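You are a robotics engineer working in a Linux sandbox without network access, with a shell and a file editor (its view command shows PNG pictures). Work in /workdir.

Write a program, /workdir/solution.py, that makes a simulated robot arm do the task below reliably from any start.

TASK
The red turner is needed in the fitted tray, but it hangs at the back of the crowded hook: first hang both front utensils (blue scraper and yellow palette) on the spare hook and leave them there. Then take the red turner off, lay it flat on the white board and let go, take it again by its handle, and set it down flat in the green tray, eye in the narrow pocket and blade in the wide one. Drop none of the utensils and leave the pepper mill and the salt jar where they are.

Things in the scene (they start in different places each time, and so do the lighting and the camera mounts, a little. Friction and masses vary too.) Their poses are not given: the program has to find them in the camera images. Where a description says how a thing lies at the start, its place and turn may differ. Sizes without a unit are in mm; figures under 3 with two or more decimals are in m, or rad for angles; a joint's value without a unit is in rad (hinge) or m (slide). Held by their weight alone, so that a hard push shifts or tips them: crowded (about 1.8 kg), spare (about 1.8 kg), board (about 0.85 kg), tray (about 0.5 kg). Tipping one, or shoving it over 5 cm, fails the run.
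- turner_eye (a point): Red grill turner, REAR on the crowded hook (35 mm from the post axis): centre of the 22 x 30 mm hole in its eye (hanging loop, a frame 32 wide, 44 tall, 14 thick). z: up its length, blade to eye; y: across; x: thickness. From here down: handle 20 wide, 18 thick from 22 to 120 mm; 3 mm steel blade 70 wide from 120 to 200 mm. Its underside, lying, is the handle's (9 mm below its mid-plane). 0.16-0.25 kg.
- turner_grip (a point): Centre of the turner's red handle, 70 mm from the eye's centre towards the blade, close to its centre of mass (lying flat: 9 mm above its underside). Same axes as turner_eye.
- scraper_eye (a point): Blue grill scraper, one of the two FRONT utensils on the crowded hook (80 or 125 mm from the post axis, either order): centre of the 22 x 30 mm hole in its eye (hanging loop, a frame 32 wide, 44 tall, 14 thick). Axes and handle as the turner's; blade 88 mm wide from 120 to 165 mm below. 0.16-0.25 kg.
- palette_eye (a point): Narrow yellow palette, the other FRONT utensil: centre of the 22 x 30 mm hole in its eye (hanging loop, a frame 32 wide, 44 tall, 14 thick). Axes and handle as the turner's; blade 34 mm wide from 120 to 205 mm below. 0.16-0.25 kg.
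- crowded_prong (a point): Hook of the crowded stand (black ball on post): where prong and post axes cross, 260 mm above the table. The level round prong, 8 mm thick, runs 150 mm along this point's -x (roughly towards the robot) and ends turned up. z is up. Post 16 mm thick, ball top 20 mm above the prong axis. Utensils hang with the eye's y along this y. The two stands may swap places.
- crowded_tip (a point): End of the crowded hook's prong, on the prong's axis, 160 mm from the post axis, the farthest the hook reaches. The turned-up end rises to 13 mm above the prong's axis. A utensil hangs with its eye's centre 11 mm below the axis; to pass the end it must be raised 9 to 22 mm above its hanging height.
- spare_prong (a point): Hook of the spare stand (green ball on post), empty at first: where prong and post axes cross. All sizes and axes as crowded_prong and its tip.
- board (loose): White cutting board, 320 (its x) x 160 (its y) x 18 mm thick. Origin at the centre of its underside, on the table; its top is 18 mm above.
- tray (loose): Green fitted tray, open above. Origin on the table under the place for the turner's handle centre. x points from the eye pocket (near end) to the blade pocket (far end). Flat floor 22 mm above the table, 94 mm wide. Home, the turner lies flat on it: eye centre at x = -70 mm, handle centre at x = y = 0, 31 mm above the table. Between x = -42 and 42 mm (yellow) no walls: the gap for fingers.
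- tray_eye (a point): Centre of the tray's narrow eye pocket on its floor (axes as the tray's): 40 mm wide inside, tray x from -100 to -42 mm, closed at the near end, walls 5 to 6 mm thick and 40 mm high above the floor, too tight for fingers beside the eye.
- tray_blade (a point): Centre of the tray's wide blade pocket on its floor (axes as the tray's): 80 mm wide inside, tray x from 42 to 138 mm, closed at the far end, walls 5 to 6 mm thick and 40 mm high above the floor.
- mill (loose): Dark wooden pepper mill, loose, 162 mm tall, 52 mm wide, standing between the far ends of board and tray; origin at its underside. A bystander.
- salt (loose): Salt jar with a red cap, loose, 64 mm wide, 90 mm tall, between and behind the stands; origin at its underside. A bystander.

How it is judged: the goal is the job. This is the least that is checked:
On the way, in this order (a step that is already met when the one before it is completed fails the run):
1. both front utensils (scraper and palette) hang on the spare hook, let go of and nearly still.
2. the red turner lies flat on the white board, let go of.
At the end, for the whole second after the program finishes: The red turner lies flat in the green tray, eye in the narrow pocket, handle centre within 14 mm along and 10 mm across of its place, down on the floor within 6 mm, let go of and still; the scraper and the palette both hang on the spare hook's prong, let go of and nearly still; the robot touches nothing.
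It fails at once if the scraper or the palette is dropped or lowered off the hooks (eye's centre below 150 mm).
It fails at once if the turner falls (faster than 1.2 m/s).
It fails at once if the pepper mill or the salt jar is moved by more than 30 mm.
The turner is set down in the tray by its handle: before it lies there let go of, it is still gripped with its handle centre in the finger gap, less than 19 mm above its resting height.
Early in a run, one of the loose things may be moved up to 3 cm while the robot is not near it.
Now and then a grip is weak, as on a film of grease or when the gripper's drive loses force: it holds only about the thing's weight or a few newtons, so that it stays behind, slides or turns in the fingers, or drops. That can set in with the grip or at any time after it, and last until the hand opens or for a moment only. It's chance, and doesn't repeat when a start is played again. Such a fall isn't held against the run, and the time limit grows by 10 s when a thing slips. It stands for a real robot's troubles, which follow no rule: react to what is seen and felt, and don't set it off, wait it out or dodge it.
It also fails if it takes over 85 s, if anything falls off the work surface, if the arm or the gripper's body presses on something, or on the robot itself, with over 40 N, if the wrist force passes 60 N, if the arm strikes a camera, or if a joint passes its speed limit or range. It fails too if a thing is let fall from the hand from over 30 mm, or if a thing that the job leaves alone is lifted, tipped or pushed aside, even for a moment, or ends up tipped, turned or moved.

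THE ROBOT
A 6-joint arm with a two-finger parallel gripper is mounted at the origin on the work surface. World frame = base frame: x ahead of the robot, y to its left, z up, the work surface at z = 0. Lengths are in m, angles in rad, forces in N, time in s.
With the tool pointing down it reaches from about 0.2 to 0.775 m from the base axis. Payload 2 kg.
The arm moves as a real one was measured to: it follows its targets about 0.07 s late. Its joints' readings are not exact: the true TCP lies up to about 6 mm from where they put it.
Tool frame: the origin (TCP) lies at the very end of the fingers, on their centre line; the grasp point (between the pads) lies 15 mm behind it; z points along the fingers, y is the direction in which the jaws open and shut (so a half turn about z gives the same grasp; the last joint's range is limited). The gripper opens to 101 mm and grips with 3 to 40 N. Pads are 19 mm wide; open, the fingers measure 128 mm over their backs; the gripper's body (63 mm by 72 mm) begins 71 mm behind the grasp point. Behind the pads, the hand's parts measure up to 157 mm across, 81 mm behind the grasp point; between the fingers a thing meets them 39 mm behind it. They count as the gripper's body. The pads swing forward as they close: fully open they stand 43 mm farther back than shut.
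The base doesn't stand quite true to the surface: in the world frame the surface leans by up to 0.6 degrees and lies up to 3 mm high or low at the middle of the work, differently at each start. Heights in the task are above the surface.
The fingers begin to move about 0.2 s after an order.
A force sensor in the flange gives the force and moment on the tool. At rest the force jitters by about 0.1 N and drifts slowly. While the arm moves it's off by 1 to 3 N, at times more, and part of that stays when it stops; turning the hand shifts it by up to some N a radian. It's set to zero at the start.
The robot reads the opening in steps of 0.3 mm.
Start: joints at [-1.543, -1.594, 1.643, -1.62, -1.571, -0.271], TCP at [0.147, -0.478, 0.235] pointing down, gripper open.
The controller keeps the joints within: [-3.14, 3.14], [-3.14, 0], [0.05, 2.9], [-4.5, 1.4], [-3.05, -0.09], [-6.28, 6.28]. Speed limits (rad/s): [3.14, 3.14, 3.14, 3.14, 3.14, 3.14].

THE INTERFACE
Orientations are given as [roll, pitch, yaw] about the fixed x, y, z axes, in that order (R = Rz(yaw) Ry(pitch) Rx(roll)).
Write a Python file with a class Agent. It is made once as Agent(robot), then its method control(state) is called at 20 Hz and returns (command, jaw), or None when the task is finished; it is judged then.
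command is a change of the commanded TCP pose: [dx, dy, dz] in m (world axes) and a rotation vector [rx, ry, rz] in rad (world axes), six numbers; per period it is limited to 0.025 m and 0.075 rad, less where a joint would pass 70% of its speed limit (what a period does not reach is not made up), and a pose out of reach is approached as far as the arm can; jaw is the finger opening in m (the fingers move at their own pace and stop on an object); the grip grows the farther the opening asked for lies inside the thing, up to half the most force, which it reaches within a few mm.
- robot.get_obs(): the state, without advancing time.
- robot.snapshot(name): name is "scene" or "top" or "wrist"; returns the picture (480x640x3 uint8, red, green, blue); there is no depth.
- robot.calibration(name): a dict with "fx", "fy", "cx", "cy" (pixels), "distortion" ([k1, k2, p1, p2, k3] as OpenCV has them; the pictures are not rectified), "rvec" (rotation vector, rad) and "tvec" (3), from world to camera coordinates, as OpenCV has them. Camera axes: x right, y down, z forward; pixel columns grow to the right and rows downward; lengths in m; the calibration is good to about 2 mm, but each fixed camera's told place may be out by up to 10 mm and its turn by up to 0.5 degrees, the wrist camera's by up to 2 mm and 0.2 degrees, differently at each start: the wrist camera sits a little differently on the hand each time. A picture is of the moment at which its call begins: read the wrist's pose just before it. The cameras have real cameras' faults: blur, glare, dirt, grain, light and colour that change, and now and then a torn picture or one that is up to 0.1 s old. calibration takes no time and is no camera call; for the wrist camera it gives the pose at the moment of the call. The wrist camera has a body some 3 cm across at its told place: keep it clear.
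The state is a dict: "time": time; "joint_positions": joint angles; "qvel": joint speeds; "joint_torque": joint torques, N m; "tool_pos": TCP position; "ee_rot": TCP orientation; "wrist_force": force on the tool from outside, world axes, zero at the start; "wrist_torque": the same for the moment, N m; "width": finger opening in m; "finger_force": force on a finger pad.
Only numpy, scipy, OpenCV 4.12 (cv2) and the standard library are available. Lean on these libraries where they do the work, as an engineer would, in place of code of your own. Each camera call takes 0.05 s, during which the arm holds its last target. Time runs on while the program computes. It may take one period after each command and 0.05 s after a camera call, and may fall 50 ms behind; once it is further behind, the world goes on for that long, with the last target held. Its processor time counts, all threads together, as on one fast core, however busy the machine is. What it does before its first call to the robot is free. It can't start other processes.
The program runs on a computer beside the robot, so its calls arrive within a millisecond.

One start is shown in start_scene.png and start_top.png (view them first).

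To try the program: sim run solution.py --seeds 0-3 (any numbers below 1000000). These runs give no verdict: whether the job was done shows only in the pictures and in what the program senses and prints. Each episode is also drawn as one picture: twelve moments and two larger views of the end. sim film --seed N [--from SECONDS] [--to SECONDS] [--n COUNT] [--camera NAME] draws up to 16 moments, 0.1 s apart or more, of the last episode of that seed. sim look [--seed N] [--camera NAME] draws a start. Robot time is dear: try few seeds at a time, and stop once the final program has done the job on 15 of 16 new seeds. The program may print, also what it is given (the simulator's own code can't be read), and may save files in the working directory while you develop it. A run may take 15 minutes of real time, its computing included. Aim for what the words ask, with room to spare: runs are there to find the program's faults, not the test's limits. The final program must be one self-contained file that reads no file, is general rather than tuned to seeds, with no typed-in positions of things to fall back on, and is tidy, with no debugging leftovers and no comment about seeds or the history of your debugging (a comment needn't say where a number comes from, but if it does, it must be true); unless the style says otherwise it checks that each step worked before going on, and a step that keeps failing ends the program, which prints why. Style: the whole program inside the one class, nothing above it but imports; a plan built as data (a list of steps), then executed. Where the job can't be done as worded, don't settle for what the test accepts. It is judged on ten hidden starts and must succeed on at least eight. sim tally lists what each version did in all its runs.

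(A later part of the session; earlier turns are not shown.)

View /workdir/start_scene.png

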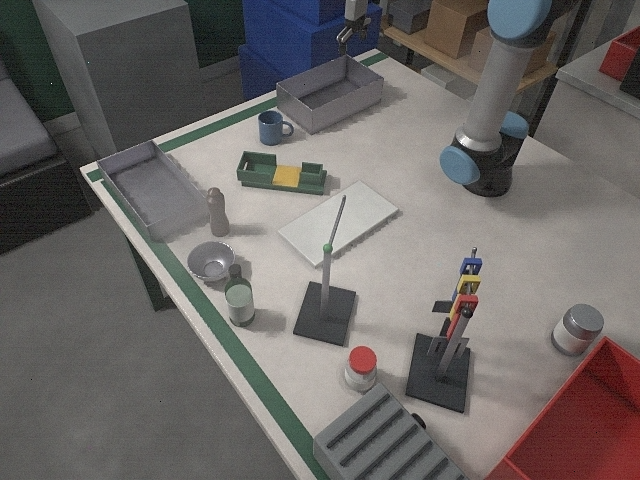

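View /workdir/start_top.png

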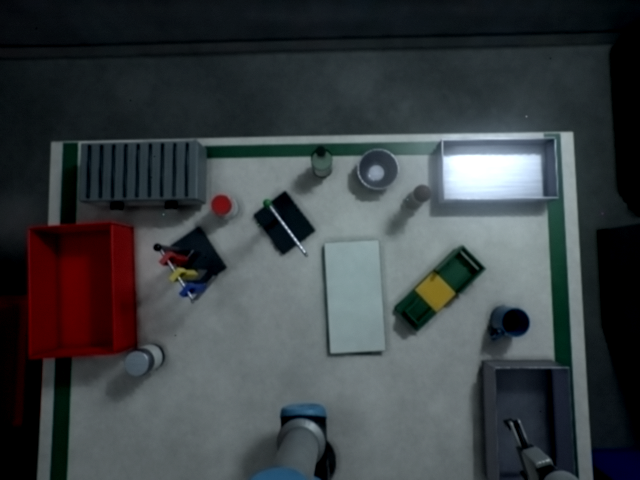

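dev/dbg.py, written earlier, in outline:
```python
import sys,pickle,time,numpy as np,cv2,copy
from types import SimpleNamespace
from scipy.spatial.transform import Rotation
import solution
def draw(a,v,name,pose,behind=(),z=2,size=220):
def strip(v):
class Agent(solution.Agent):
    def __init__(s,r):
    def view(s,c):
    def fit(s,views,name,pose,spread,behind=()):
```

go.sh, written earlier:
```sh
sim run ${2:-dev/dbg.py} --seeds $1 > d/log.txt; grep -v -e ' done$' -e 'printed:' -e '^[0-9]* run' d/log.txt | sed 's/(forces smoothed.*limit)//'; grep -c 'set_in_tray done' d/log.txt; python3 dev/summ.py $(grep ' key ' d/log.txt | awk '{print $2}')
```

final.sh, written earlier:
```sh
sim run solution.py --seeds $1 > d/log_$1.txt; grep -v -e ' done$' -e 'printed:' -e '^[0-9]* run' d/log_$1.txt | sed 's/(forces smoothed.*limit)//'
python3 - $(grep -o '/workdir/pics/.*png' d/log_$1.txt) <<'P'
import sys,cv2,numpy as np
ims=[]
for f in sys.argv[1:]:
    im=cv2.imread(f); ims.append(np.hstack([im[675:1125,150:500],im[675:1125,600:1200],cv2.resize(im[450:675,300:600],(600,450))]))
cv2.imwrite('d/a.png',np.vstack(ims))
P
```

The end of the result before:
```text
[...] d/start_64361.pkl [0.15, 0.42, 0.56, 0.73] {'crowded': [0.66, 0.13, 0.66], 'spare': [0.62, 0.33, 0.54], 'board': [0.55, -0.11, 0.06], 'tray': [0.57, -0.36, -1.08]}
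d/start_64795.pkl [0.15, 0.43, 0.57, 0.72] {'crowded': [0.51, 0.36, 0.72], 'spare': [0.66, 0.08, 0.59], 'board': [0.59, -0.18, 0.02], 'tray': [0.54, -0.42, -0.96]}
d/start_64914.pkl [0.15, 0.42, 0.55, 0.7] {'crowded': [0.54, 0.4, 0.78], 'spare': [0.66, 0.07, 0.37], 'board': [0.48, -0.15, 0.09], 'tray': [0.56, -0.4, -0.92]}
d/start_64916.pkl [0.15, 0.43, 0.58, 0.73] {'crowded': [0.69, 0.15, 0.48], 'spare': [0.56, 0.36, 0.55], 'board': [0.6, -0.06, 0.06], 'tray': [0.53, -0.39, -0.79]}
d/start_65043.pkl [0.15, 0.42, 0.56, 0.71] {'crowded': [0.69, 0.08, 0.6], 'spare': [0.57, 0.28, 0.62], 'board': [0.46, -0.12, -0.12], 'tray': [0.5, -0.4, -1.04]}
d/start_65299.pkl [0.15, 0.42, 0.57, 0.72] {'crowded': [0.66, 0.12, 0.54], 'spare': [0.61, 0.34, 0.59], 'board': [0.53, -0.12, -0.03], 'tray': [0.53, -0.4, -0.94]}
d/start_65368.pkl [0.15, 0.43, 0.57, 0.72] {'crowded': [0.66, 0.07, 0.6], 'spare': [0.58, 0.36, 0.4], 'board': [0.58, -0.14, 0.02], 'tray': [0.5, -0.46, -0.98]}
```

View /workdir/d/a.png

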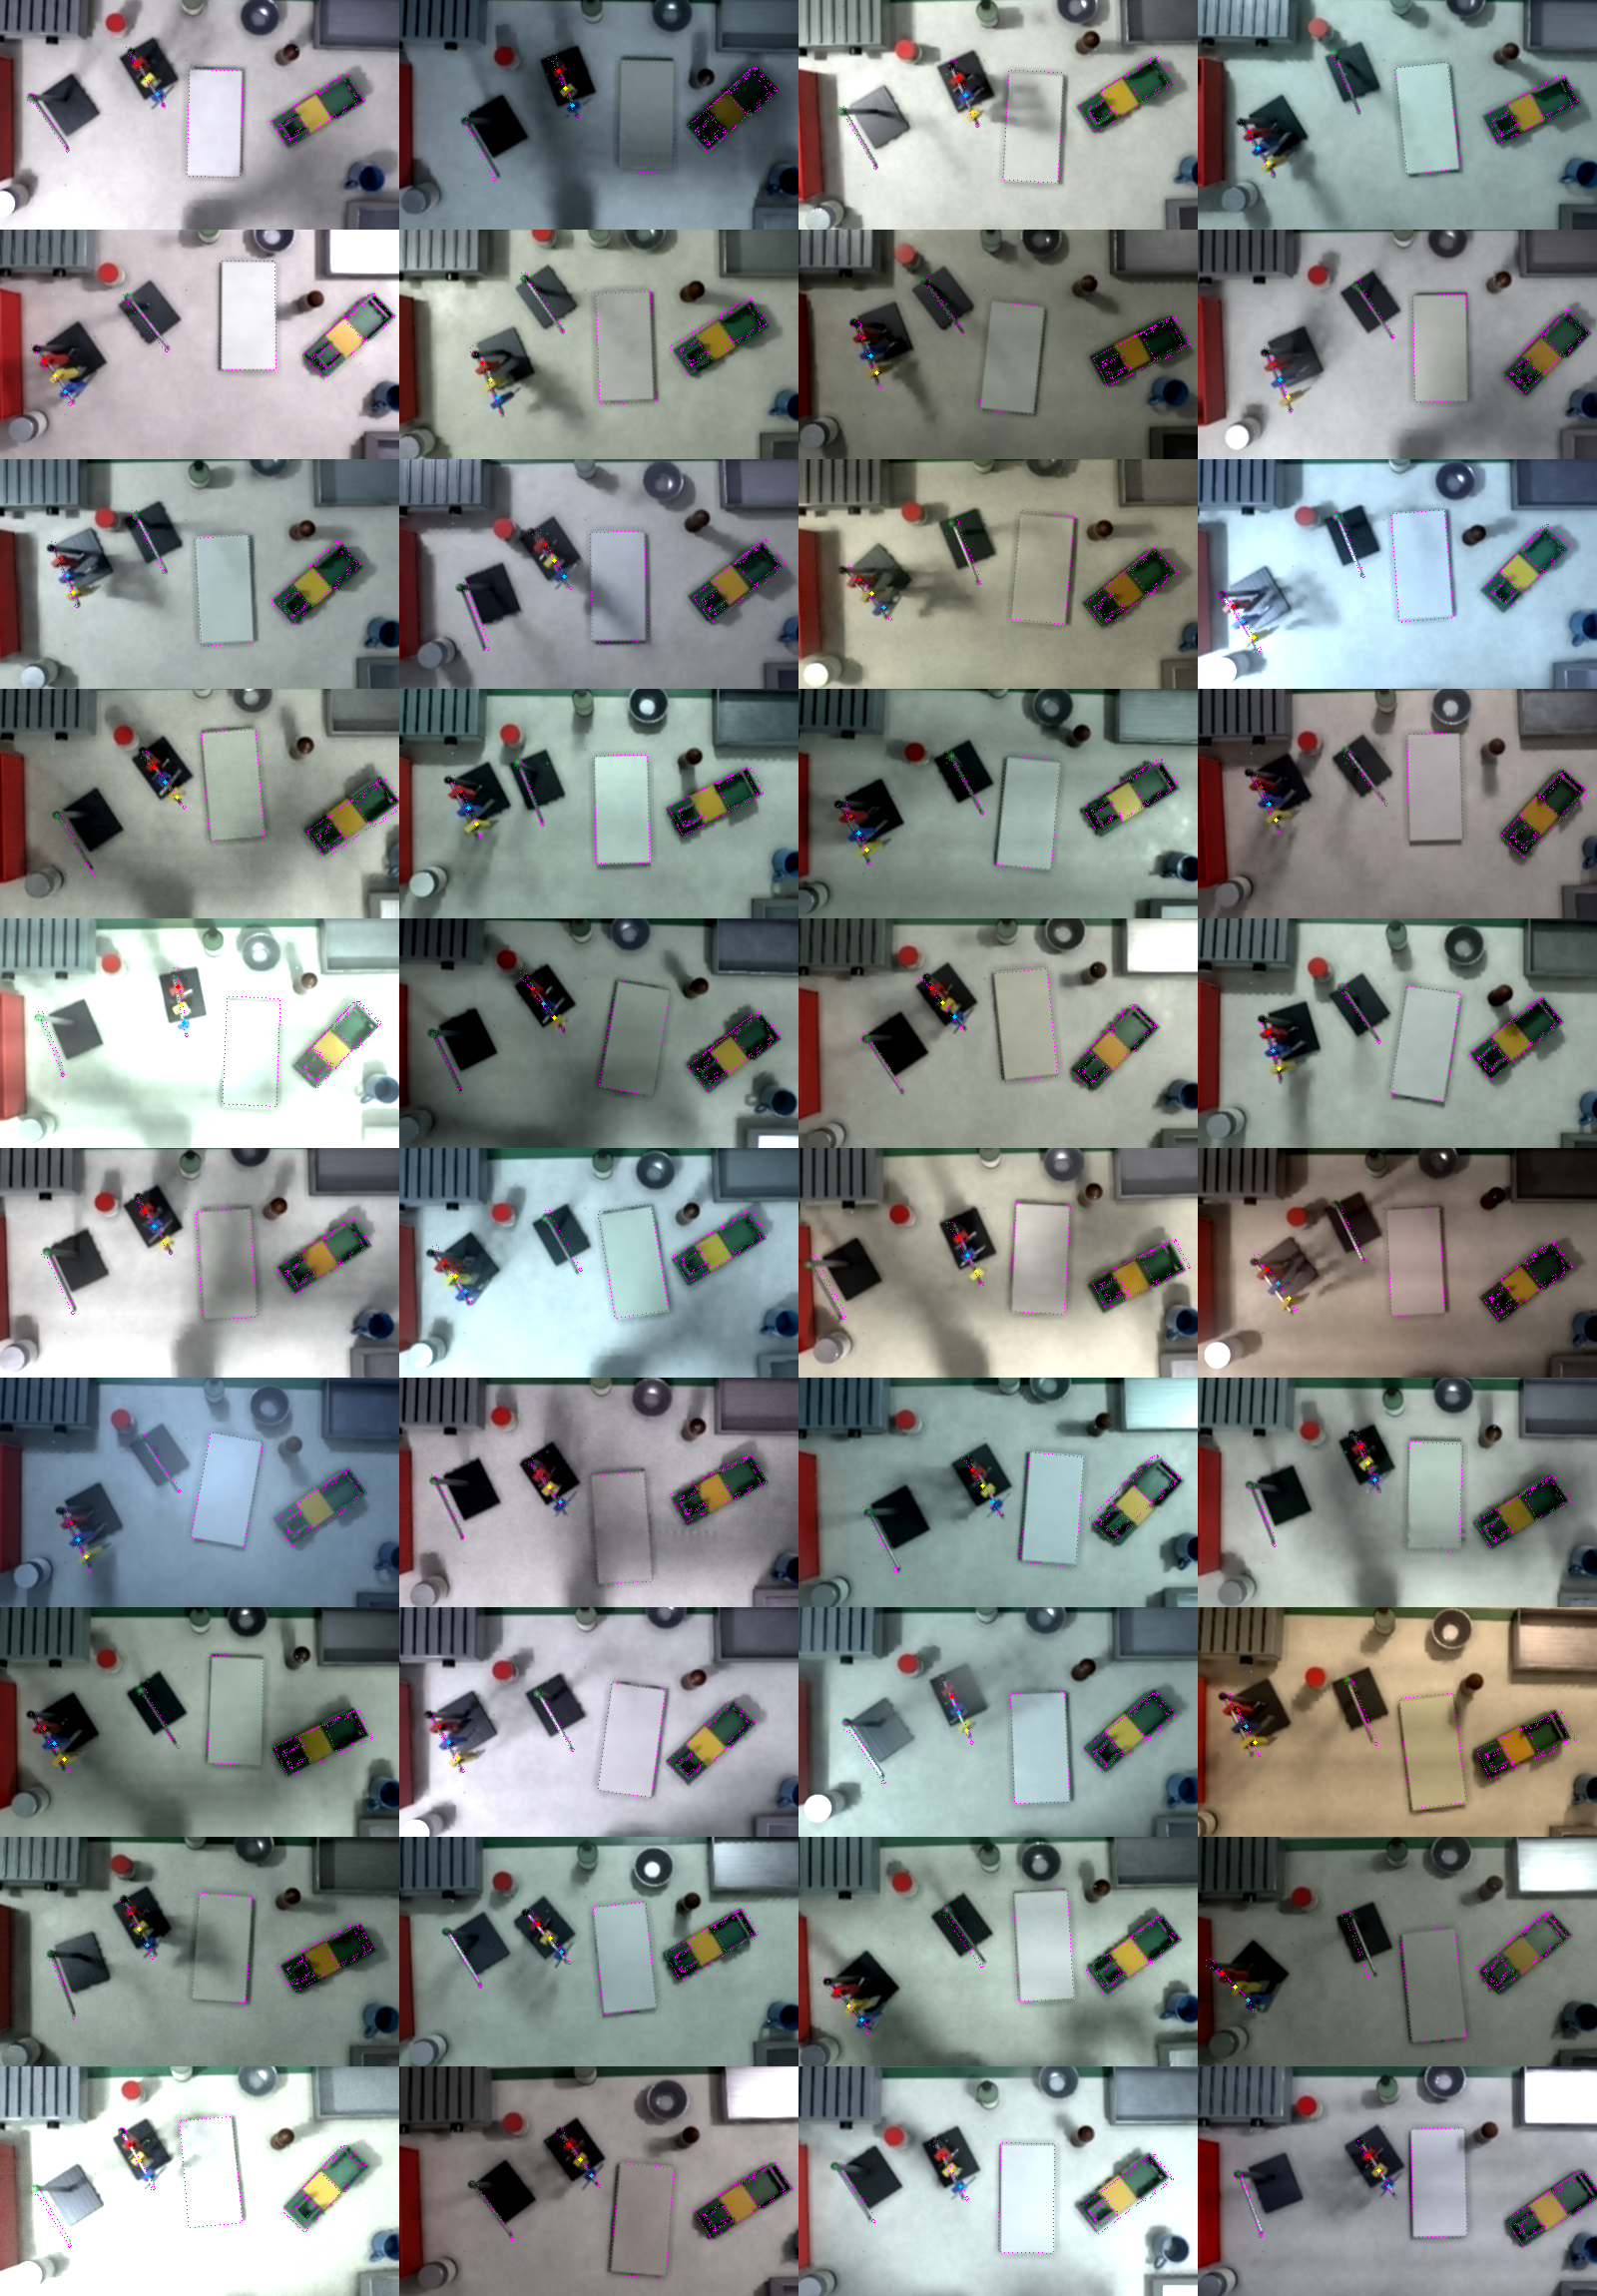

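```bash
cd /workdir && md5sum solution.py && bash dev/final.sh 203
```

View /workdir/d/a.png

```text
b735d31e214cc55420de74404e57f9aa  solution.py
seed 203: ran (66.38 s, 1.48 s of it while the program computed)
  peaks : {'wrist_N': 16.02, 'joint_speed': 0.52}
     26.3 s  take scraper failed: the scraper is slipping in the fingers
    the turner lies -0.7 mm along and 0.3 mm across from its place
seed 203 drawn, picture: /workdir/pics/film_84_203.png
```

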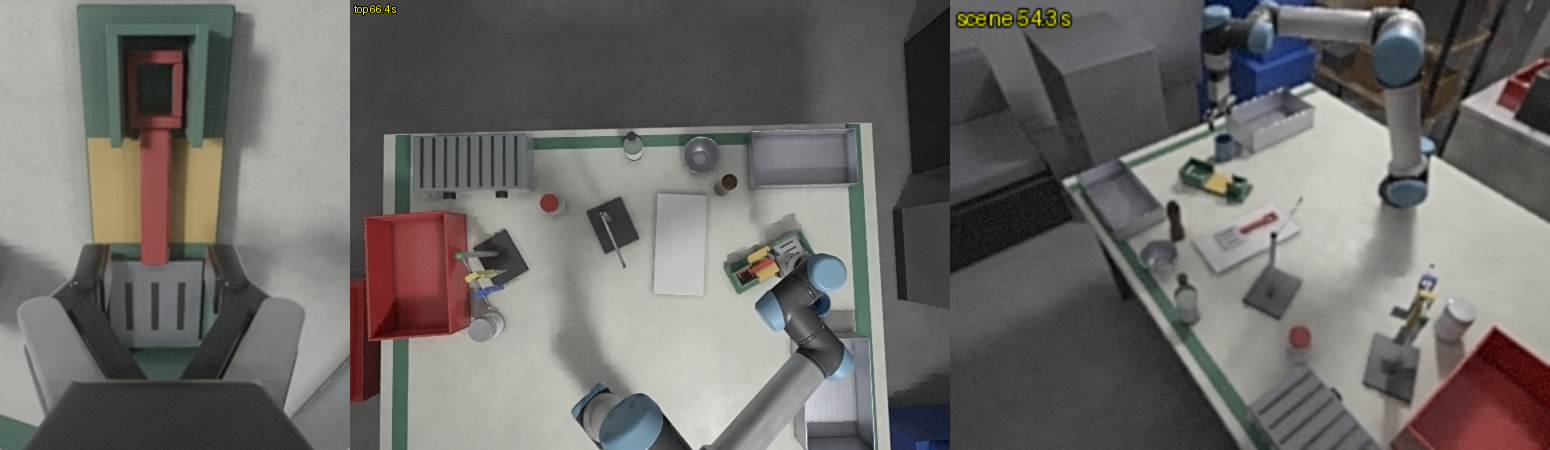

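```bash
cd /workdir && sim tally | tail -8 | cut -c1-400; cat > dev/tcan.py <<'E'
import sys; sys.path.insert(0,'/workdir/dev')
from dbg import *
import glob
ims=[]
for f in sorted(glob.glob('d/start*')):
    d=pickle.load(open(f,'rb'))
    class R:
        i=0
        def calibration(s,n): return d[n+'_c']
        def snapshot(s,n): s.i+=1; return d[n][s.i%3]
    a=solution.Agent(R()); V=[a.view('top'),a.view('scene')]
    for fn in (a.find_crowded,a.find_tray,a.find_spare): fn(V)
    g=np.stack(np.meshgrid(np.arange(0.7,0.2,-.002),np.arange(0.6,0.1,-.002),indexing='ij'),-1)
    im=a.sample(V[0].image,a.project(V[0],np.dstack([g,np.full(g.shape[:2],0.09)])))
    h=max(a.HOOKS,key=lambda n:a.poses[n][1,3])
    P=np.array([a.at(a.poses[h],x,y,0)[:2] for x,y in ((0,-.044),(0,.044),(-.215,.044),(-.215,-.044))])
    cv2.polylines(im,[np.c_[(0.6-P[:,1])/.002,(0.7-P[:,0])/.002].astype(np.int32)],True,(255,0,255))
    ims.append(im)
cv2.imwrite('d/a.png',np.vstack([np.hstack(ims[i:i+8]) for i in range(0,40,8)])[...,::-1])
E
OMP_NUM_THREADS=1 python3 dev/tcan.py
```

View /workdir/d/a.png

```text
version 6, dev/dbg.py: 8 runs, on seeds 0-5; peak wrist force 30 N, highest fall 110 mm, largest shift of a thing to be left alone 0 mm
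version 7, dev/dbg.py: 5 runs, on seeds 2,4,6,8,205; peak wrist force 17 N, highest fall 7 mm, largest shift of a thing to be left alone 0 mm
version 8, dev/drop.py: 6 runs, on seeds 7-11; peak wrist force 55 N, highest fall 192 mm, largest shift of a thing to be left alone 0 mm
version 9, dev/drop.py: 4 runs, on seeds 5-7; peak wrist force 29 N, highest fall 160 mm, largest shift of a thing to be left alone 0 mm
version 10, dev/light.py: 1 runs, on seeds 6; peak wrist force 15 N, highest fall 2 mm, largest shift of a thing to be left alone 0 mm
version 11, solution.py: 4 runs, on seeds 100-103; peak wrist force 17 N, highest fall 5 mm, largest shift of a thing to be left alone 0 mm
version 12, solution.py: 8 runs, on seeds 200-207; peak wrist force 18 N, highest fall 6 mm, largest shift of a thing to be left alone 0 mm
version 13, solution.py as it stands: 1 runs, on seeds 203; peak wrist force 16 N, highest fall 3 mm, largest shift of a thing to be left alone 0 mm
```

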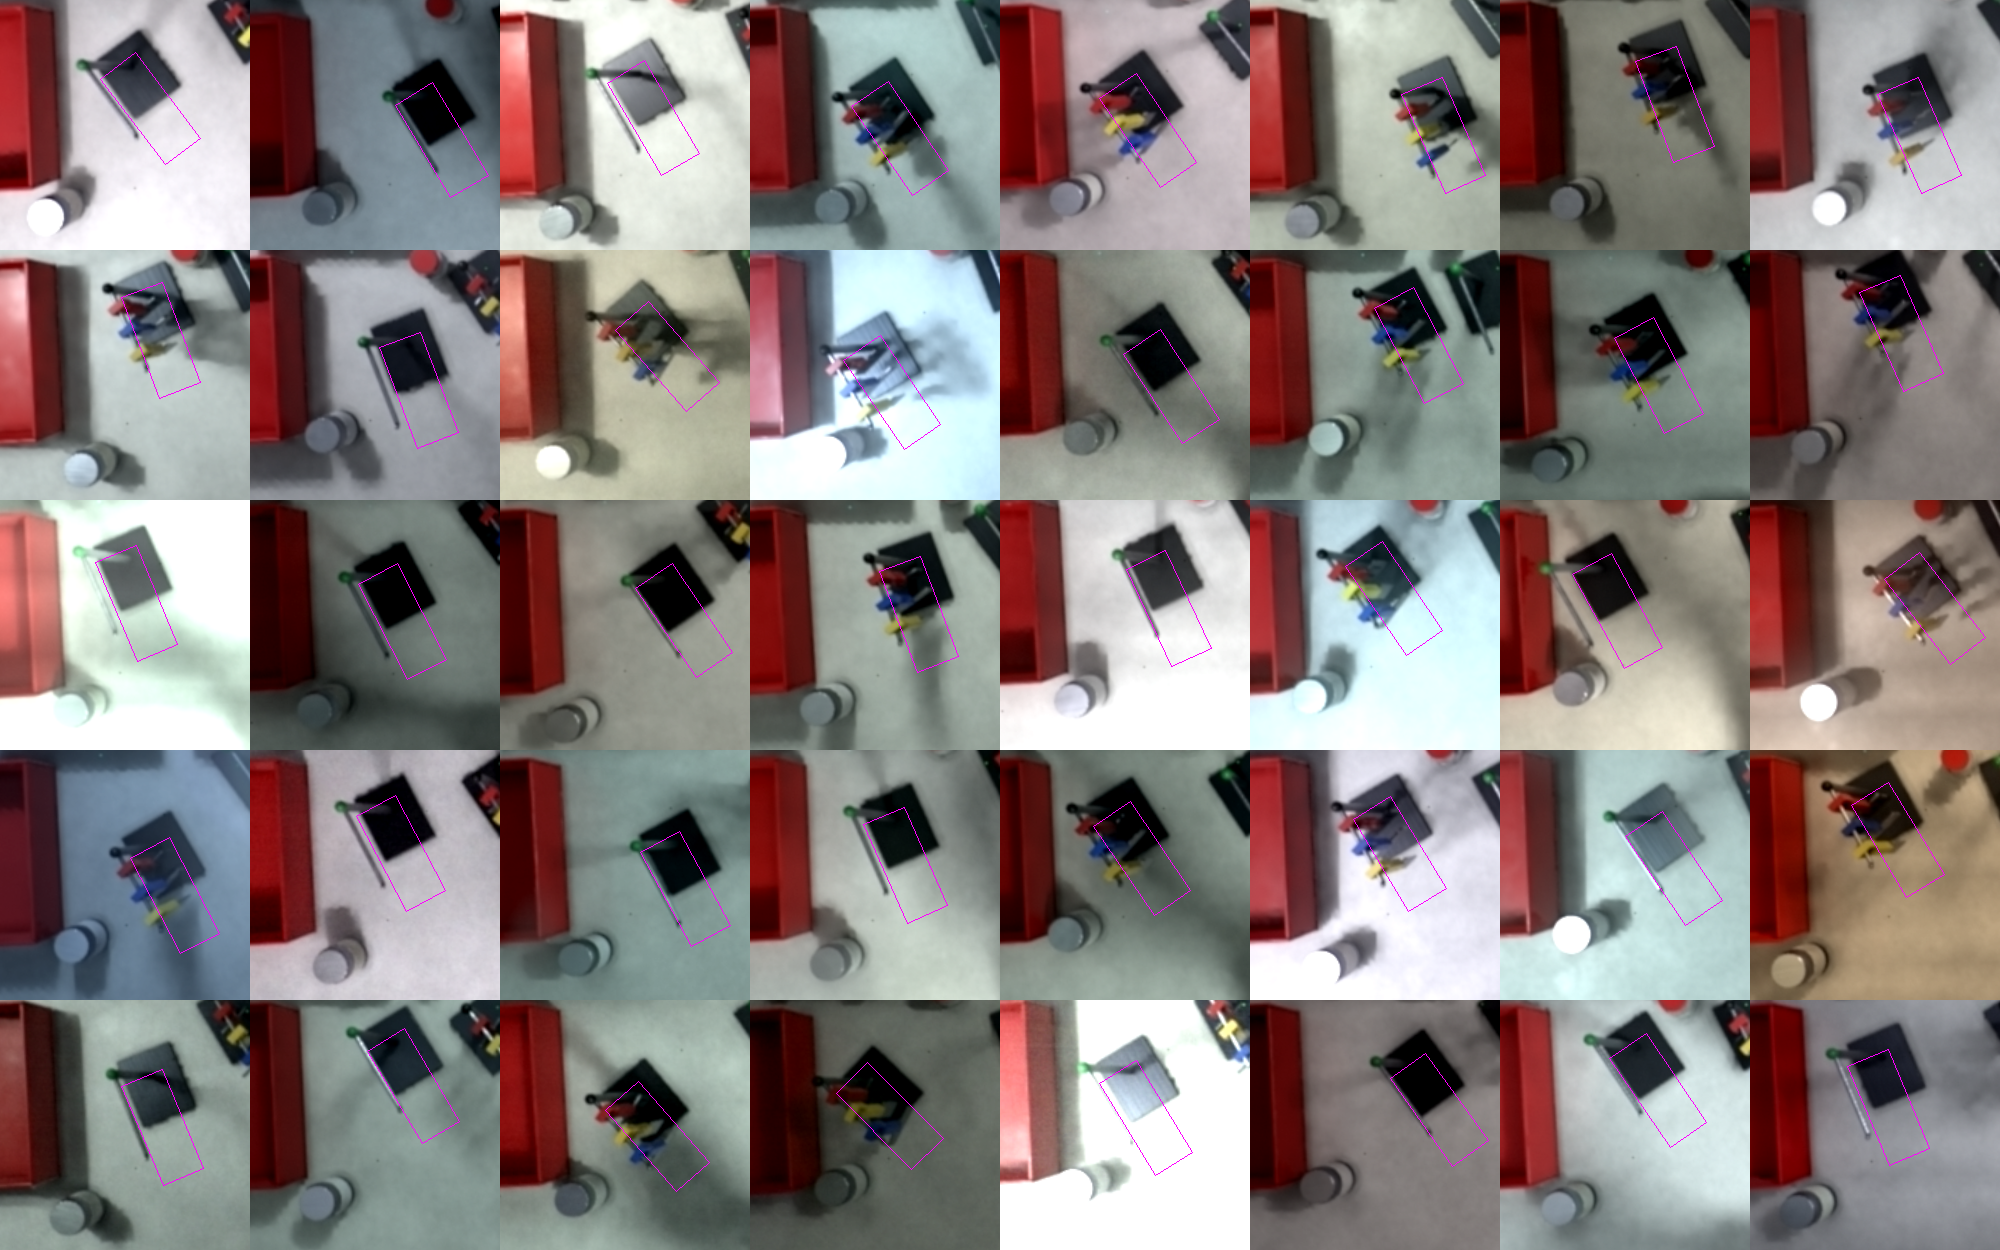

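```bash
cd /workdir && bash dev/final.sh 400-403
```

View /workdir/d/a.png

```text
seed 400: ran (60.88 s, 1.43 s of it while the program computed)
  peaks : {'wrist_N': 17.16, 'joint_speed': 0.6}
    the turner lies -0.1 mm along and 0.1 mm across from its place
seed 401: ran (18.27 s, 1.57 s of it while the program computed)
  peaks : {'wrist_N': 3.77, 'joint_speed': 0.69}
      8.3 s  measure_crowded failed: the crowded hook is not recognised
     10.9 s  measure_crowded failed: the crowded hook is not recognised
     13.5 s  measure_crowded failed: the crowded hook is not recognised
     16.7 s  measure_crowded failed: the crowded hook is not recognised
    giving up after 4 tries: the crowded hook is not recognised
seed 402: ran (64.5 s, 1.6 s of it while the program computed)
  peaks : {'wrist_N': 10.03, 'joint_speed': 0.56}
      8.1 s  measure_crowded failed: the views of the crowded hook differ
    the turner lies -1.0 mm along and 0.2 mm across from its place
seed 403: ran (61.59 s, 1.49 s of it while the program computed)
  peaks : {'wrist_N': 12.87, 'joint_speed': 0.57}
    the turner lies -1.0 mm along and 0.3 mm across from its place
seed 400 drawn, picture: /workdir/pics/film_88_400.png
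seed 401 drawn, picture: /workdir/pics/film_88_401.png
seed 402 drawn, picture: /workdir/pics/film_88_402.png
seed 403 drawn, picture: /workdir/pics/film_88_403.png
```

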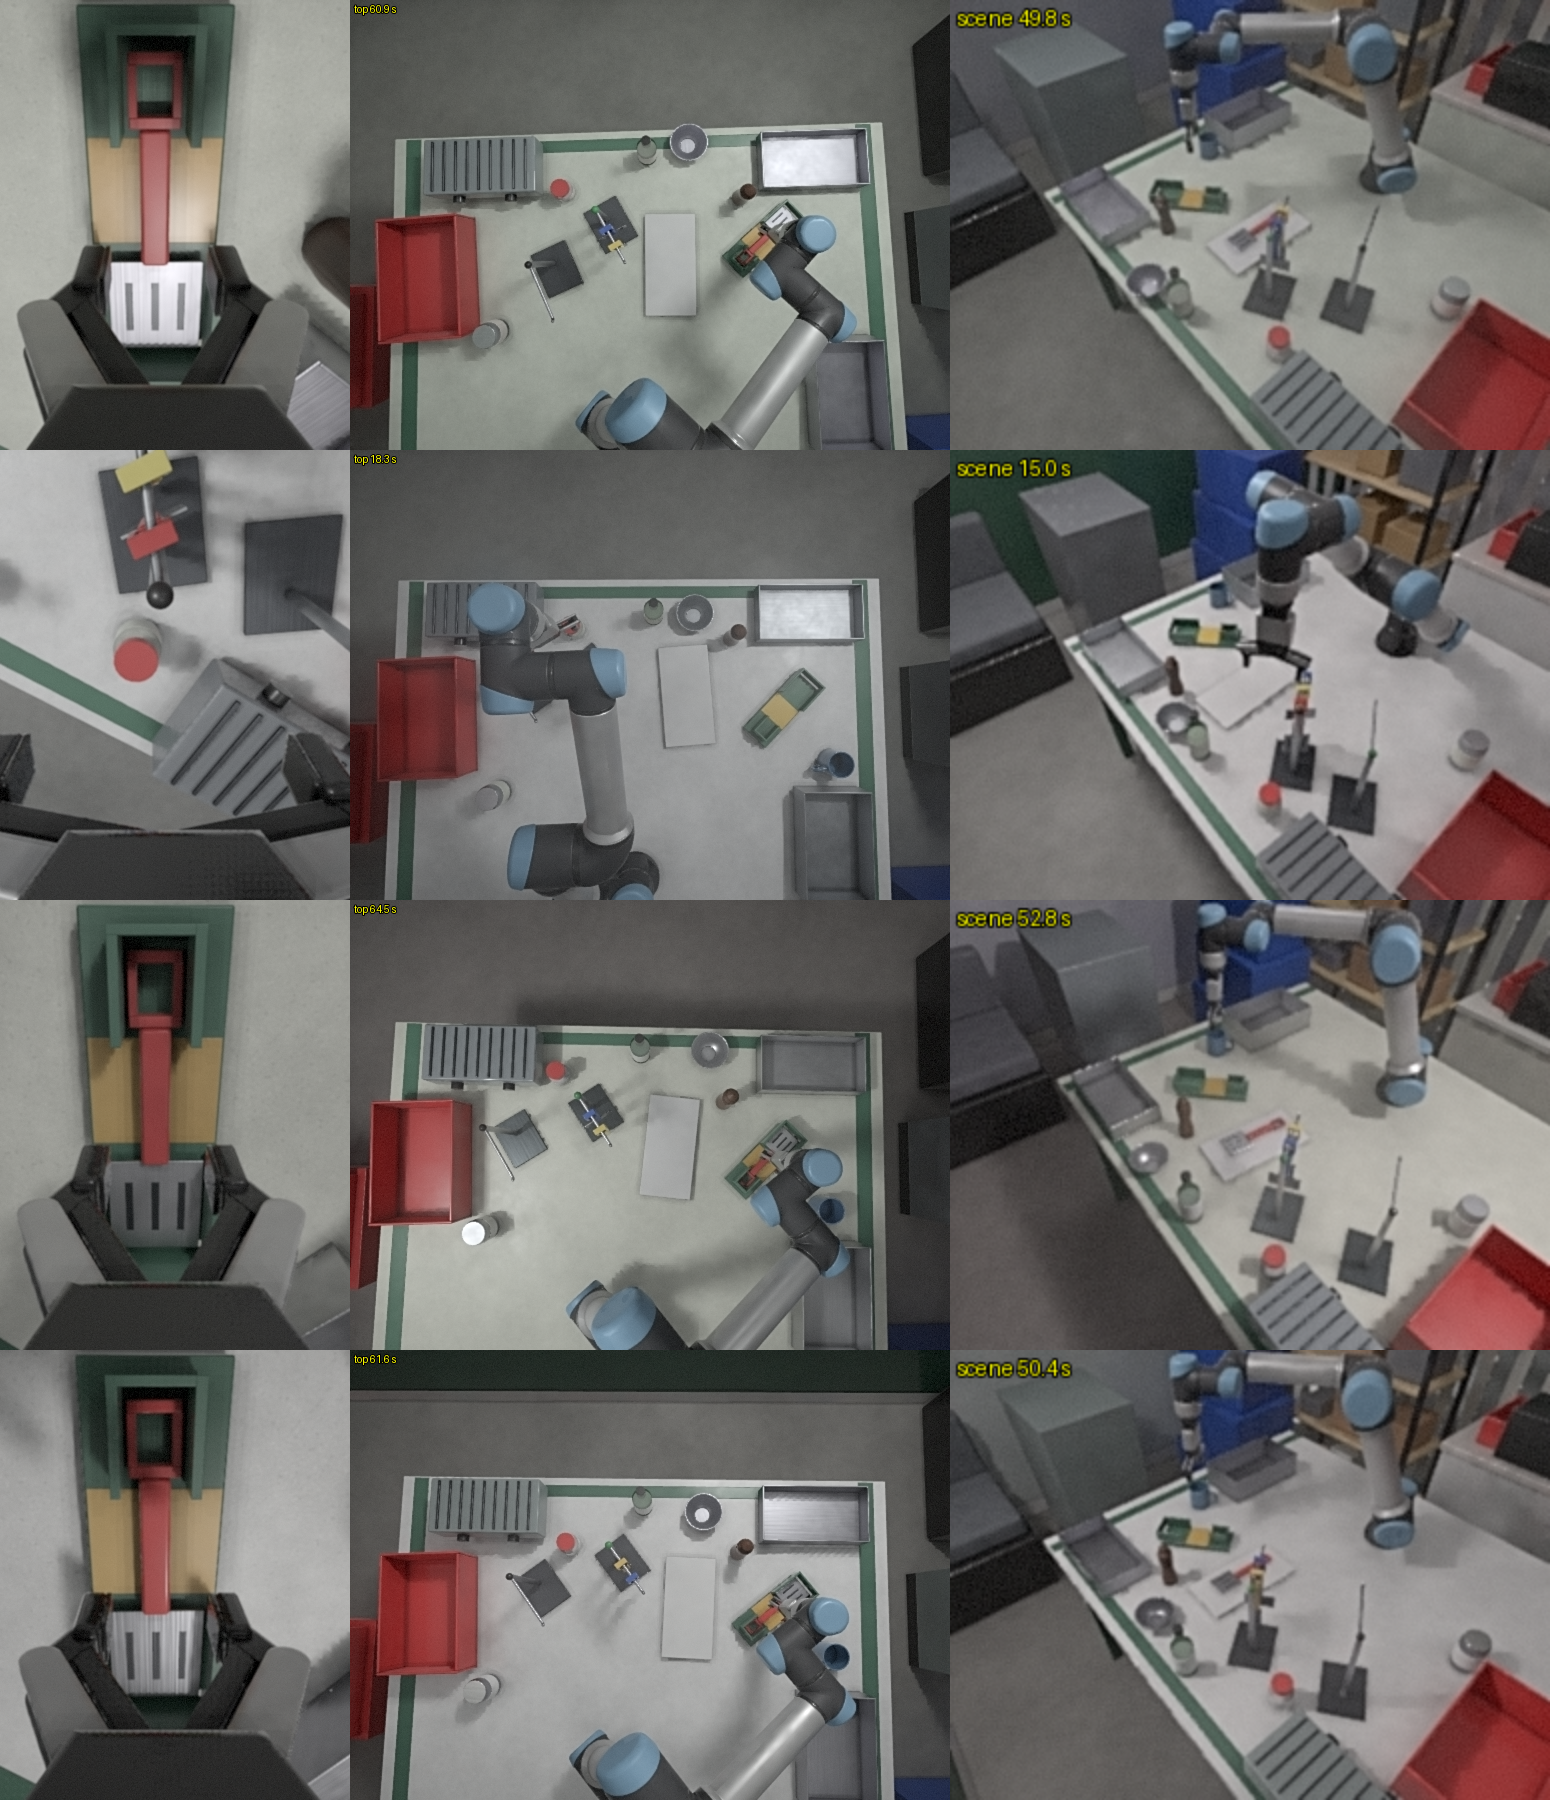

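```bash
cd /workdir && cat dev/dbg.py dev/show.py dev/go.sh; bash dev/go.sh 401; ls -t d/run_* | head -1
```

```text
import sys,pickle,time,numpy as np,cv2,copy
from types import SimpleNamespace
from scipy.spatial.transform import Rotation
sys.path.insert(0,'/workdir')
import solution
def draw(a,v,name,pose,behind=(),z=2,size=220):
    f=a.features(v,name,pose,behind); p=f.pixels[f.edges]
    if len(p)==0: p=np.array([[320.,240]])
    c=(p.max(0)+p.min(0))/2; s=min(3,400/(np.ptp(p,axis=0).max()+30))
    M=np.array([[s,0,200-s*c[0]],[0,s,200-s*c[1]]])
    im=cv2.warpAffine(v.image,M,(400,400),flags=cv2.INTER_CUBIC)
    for q in p@M[:,:2].T+M[:,2]: cv2.circle(im,tuple((q*8).round().astype(int).tolist()),6,(255,0,255),-1,cv2.LINE_AA,3)
    return im
def strip(v):
    d=dict(v.__dict__); d['maps']={}; return SimpleNamespace(**d)
class Agent(solution.Agent):
    def __init__(s,r):
        super().__init__(r); s.fits=[]; s.views=[]; s.trace=[]; s.key='%05d'%int(abs(r.calibration('top')['tvec'][1])*1e5); print('key',s.key)
    def view(s,c):
        v=super().view(c); v.id=len(s.views); v.t=s.state['time']; v.tool=s.tool(); s.views.append(strip(v)); return v
    def fit(s,views,name,pose,spread,behind=()):
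        p,m=super().fit(views,name,pose,spread,behind)
        s.fits.append(dict(t=s.state['time'],ids=[v.id for v in views],name=name,init=pose,pose=p,m=m,behind=behind,spread=spread,poses=copy.deepcopy(s.poses),held=None if s.held is None else s.held.pose,tool=s.tool()))
        return p,m
    def control(s,st):
        try: out=super().control(st)
        except Exception:
            import traceback; print(traceback.format_exc()[-900:]); out=None
        s.trace.append((st,s.hand.copy(),s.jaw))
        if out is None or (st['time']>84 and not hasattr(s,'saved')):
            s.saved=1; pickle.dump((s.views,s.fits,s.trace),open('/workdir/d/run_%s.pkl'%s.key,'wb'))
        return out
import sys; sys.path.insert(0,'/workdir/dev')
from dbg import *
import glob,os
k=sys.argv[1]; f='d/run_%s.pkl'%k if k!='last' else max(glob.glob('d/run_*'),key=os.path.getmtime)
V,F,T=pickle.load(open(f,'rb')); a=solution.Agent(None); ims=[]
lo,hi=(float(sys.argv[2]),float(sys.argv[3])) if len(sys.argv)>3 else (0,999)
np.set_printoptions(precision=1,suppress=True,linewidth=200)
for x in F:
    if not lo<=x['t']<=hi: continue
    a.poses=x['poses']; p=x['pose']
    s='%5.1f %-8s m=%.2f'%(x['t'],x['name'],x['m'])
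    h=''
    if x['held'] is not None and x['name'] in a.UTENSILS:
        H=np.linalg.inv(x['tool'])@p; h='held %s dir %s'%(H[:3,3]*1e3,np.degrees(-H[:3,2]))
    print(s,p[:3,3]*1e3,np.degrees(Rotation.from_matrix(p[:3,:3]).as_euler('xyz')) if p[2,2]>.5 else np.degrees([a.heading(p),p[2,2],p[2,1]]),h)
    if len(sys.argv)>4 and sys.argv[4]!=x['name']: continue
    for i in x['ids']:
        im=draw(a,V[i],x['name'],p,x['behind']); cv2.putText(im,s,(3,15),0,.5,(255,255,0),1); ims.append(im)
if ims:
  while len(ims)%5: ims.append(ims[0]*0)
  cv2.imwrite('d/a.png',np.vstack([np.hstack(ims[i:i+5]) for i in range(0,len(ims),5)])[...,::-1])
sim run ${2:-dev/dbg.py} --seeds $1 > d/log.txt; grep -v -e ' done$' -e 'printed:' -e '^[0-9]* run' d/log.txt | sed 's/(forces smoothed.*limit)//'; grep -c 'set_in_tray done' d/log.txt; python3 dev/summ.py $(grep ' key ' d/log.txt | awk '{print $2}')
seed 401: ran (18.3 s, 1.6 s of it while the program computed)
  peaks : {'wrist_N': 3.77, 'joint_speed': 0.69}
    key 63216
      8.3 s  measure_crowded failed: the views of the crowded hook differ
     10.9 s  measure_crowded failed: the crowded hook is not recognised
     13.5 s  measure_crowded failed: the crowded hook is not recognised
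     16.7 s  measure_crowded failed: the crowded hook is not recognised
    giving up after 4 tries: the crowded hook is not recognised
seed 401 drawn, picture: /workdir/pics/film_89_401.png
0
63216 sp68(z259) sp76 sp78 sp64 cr34(z258) cr47 cr27(z254) cr23 cr27(z254) cr34 cr28(z264) cr28 END [-276.4  626.7  194. ] -105.4
d/run_63216.pkl
```

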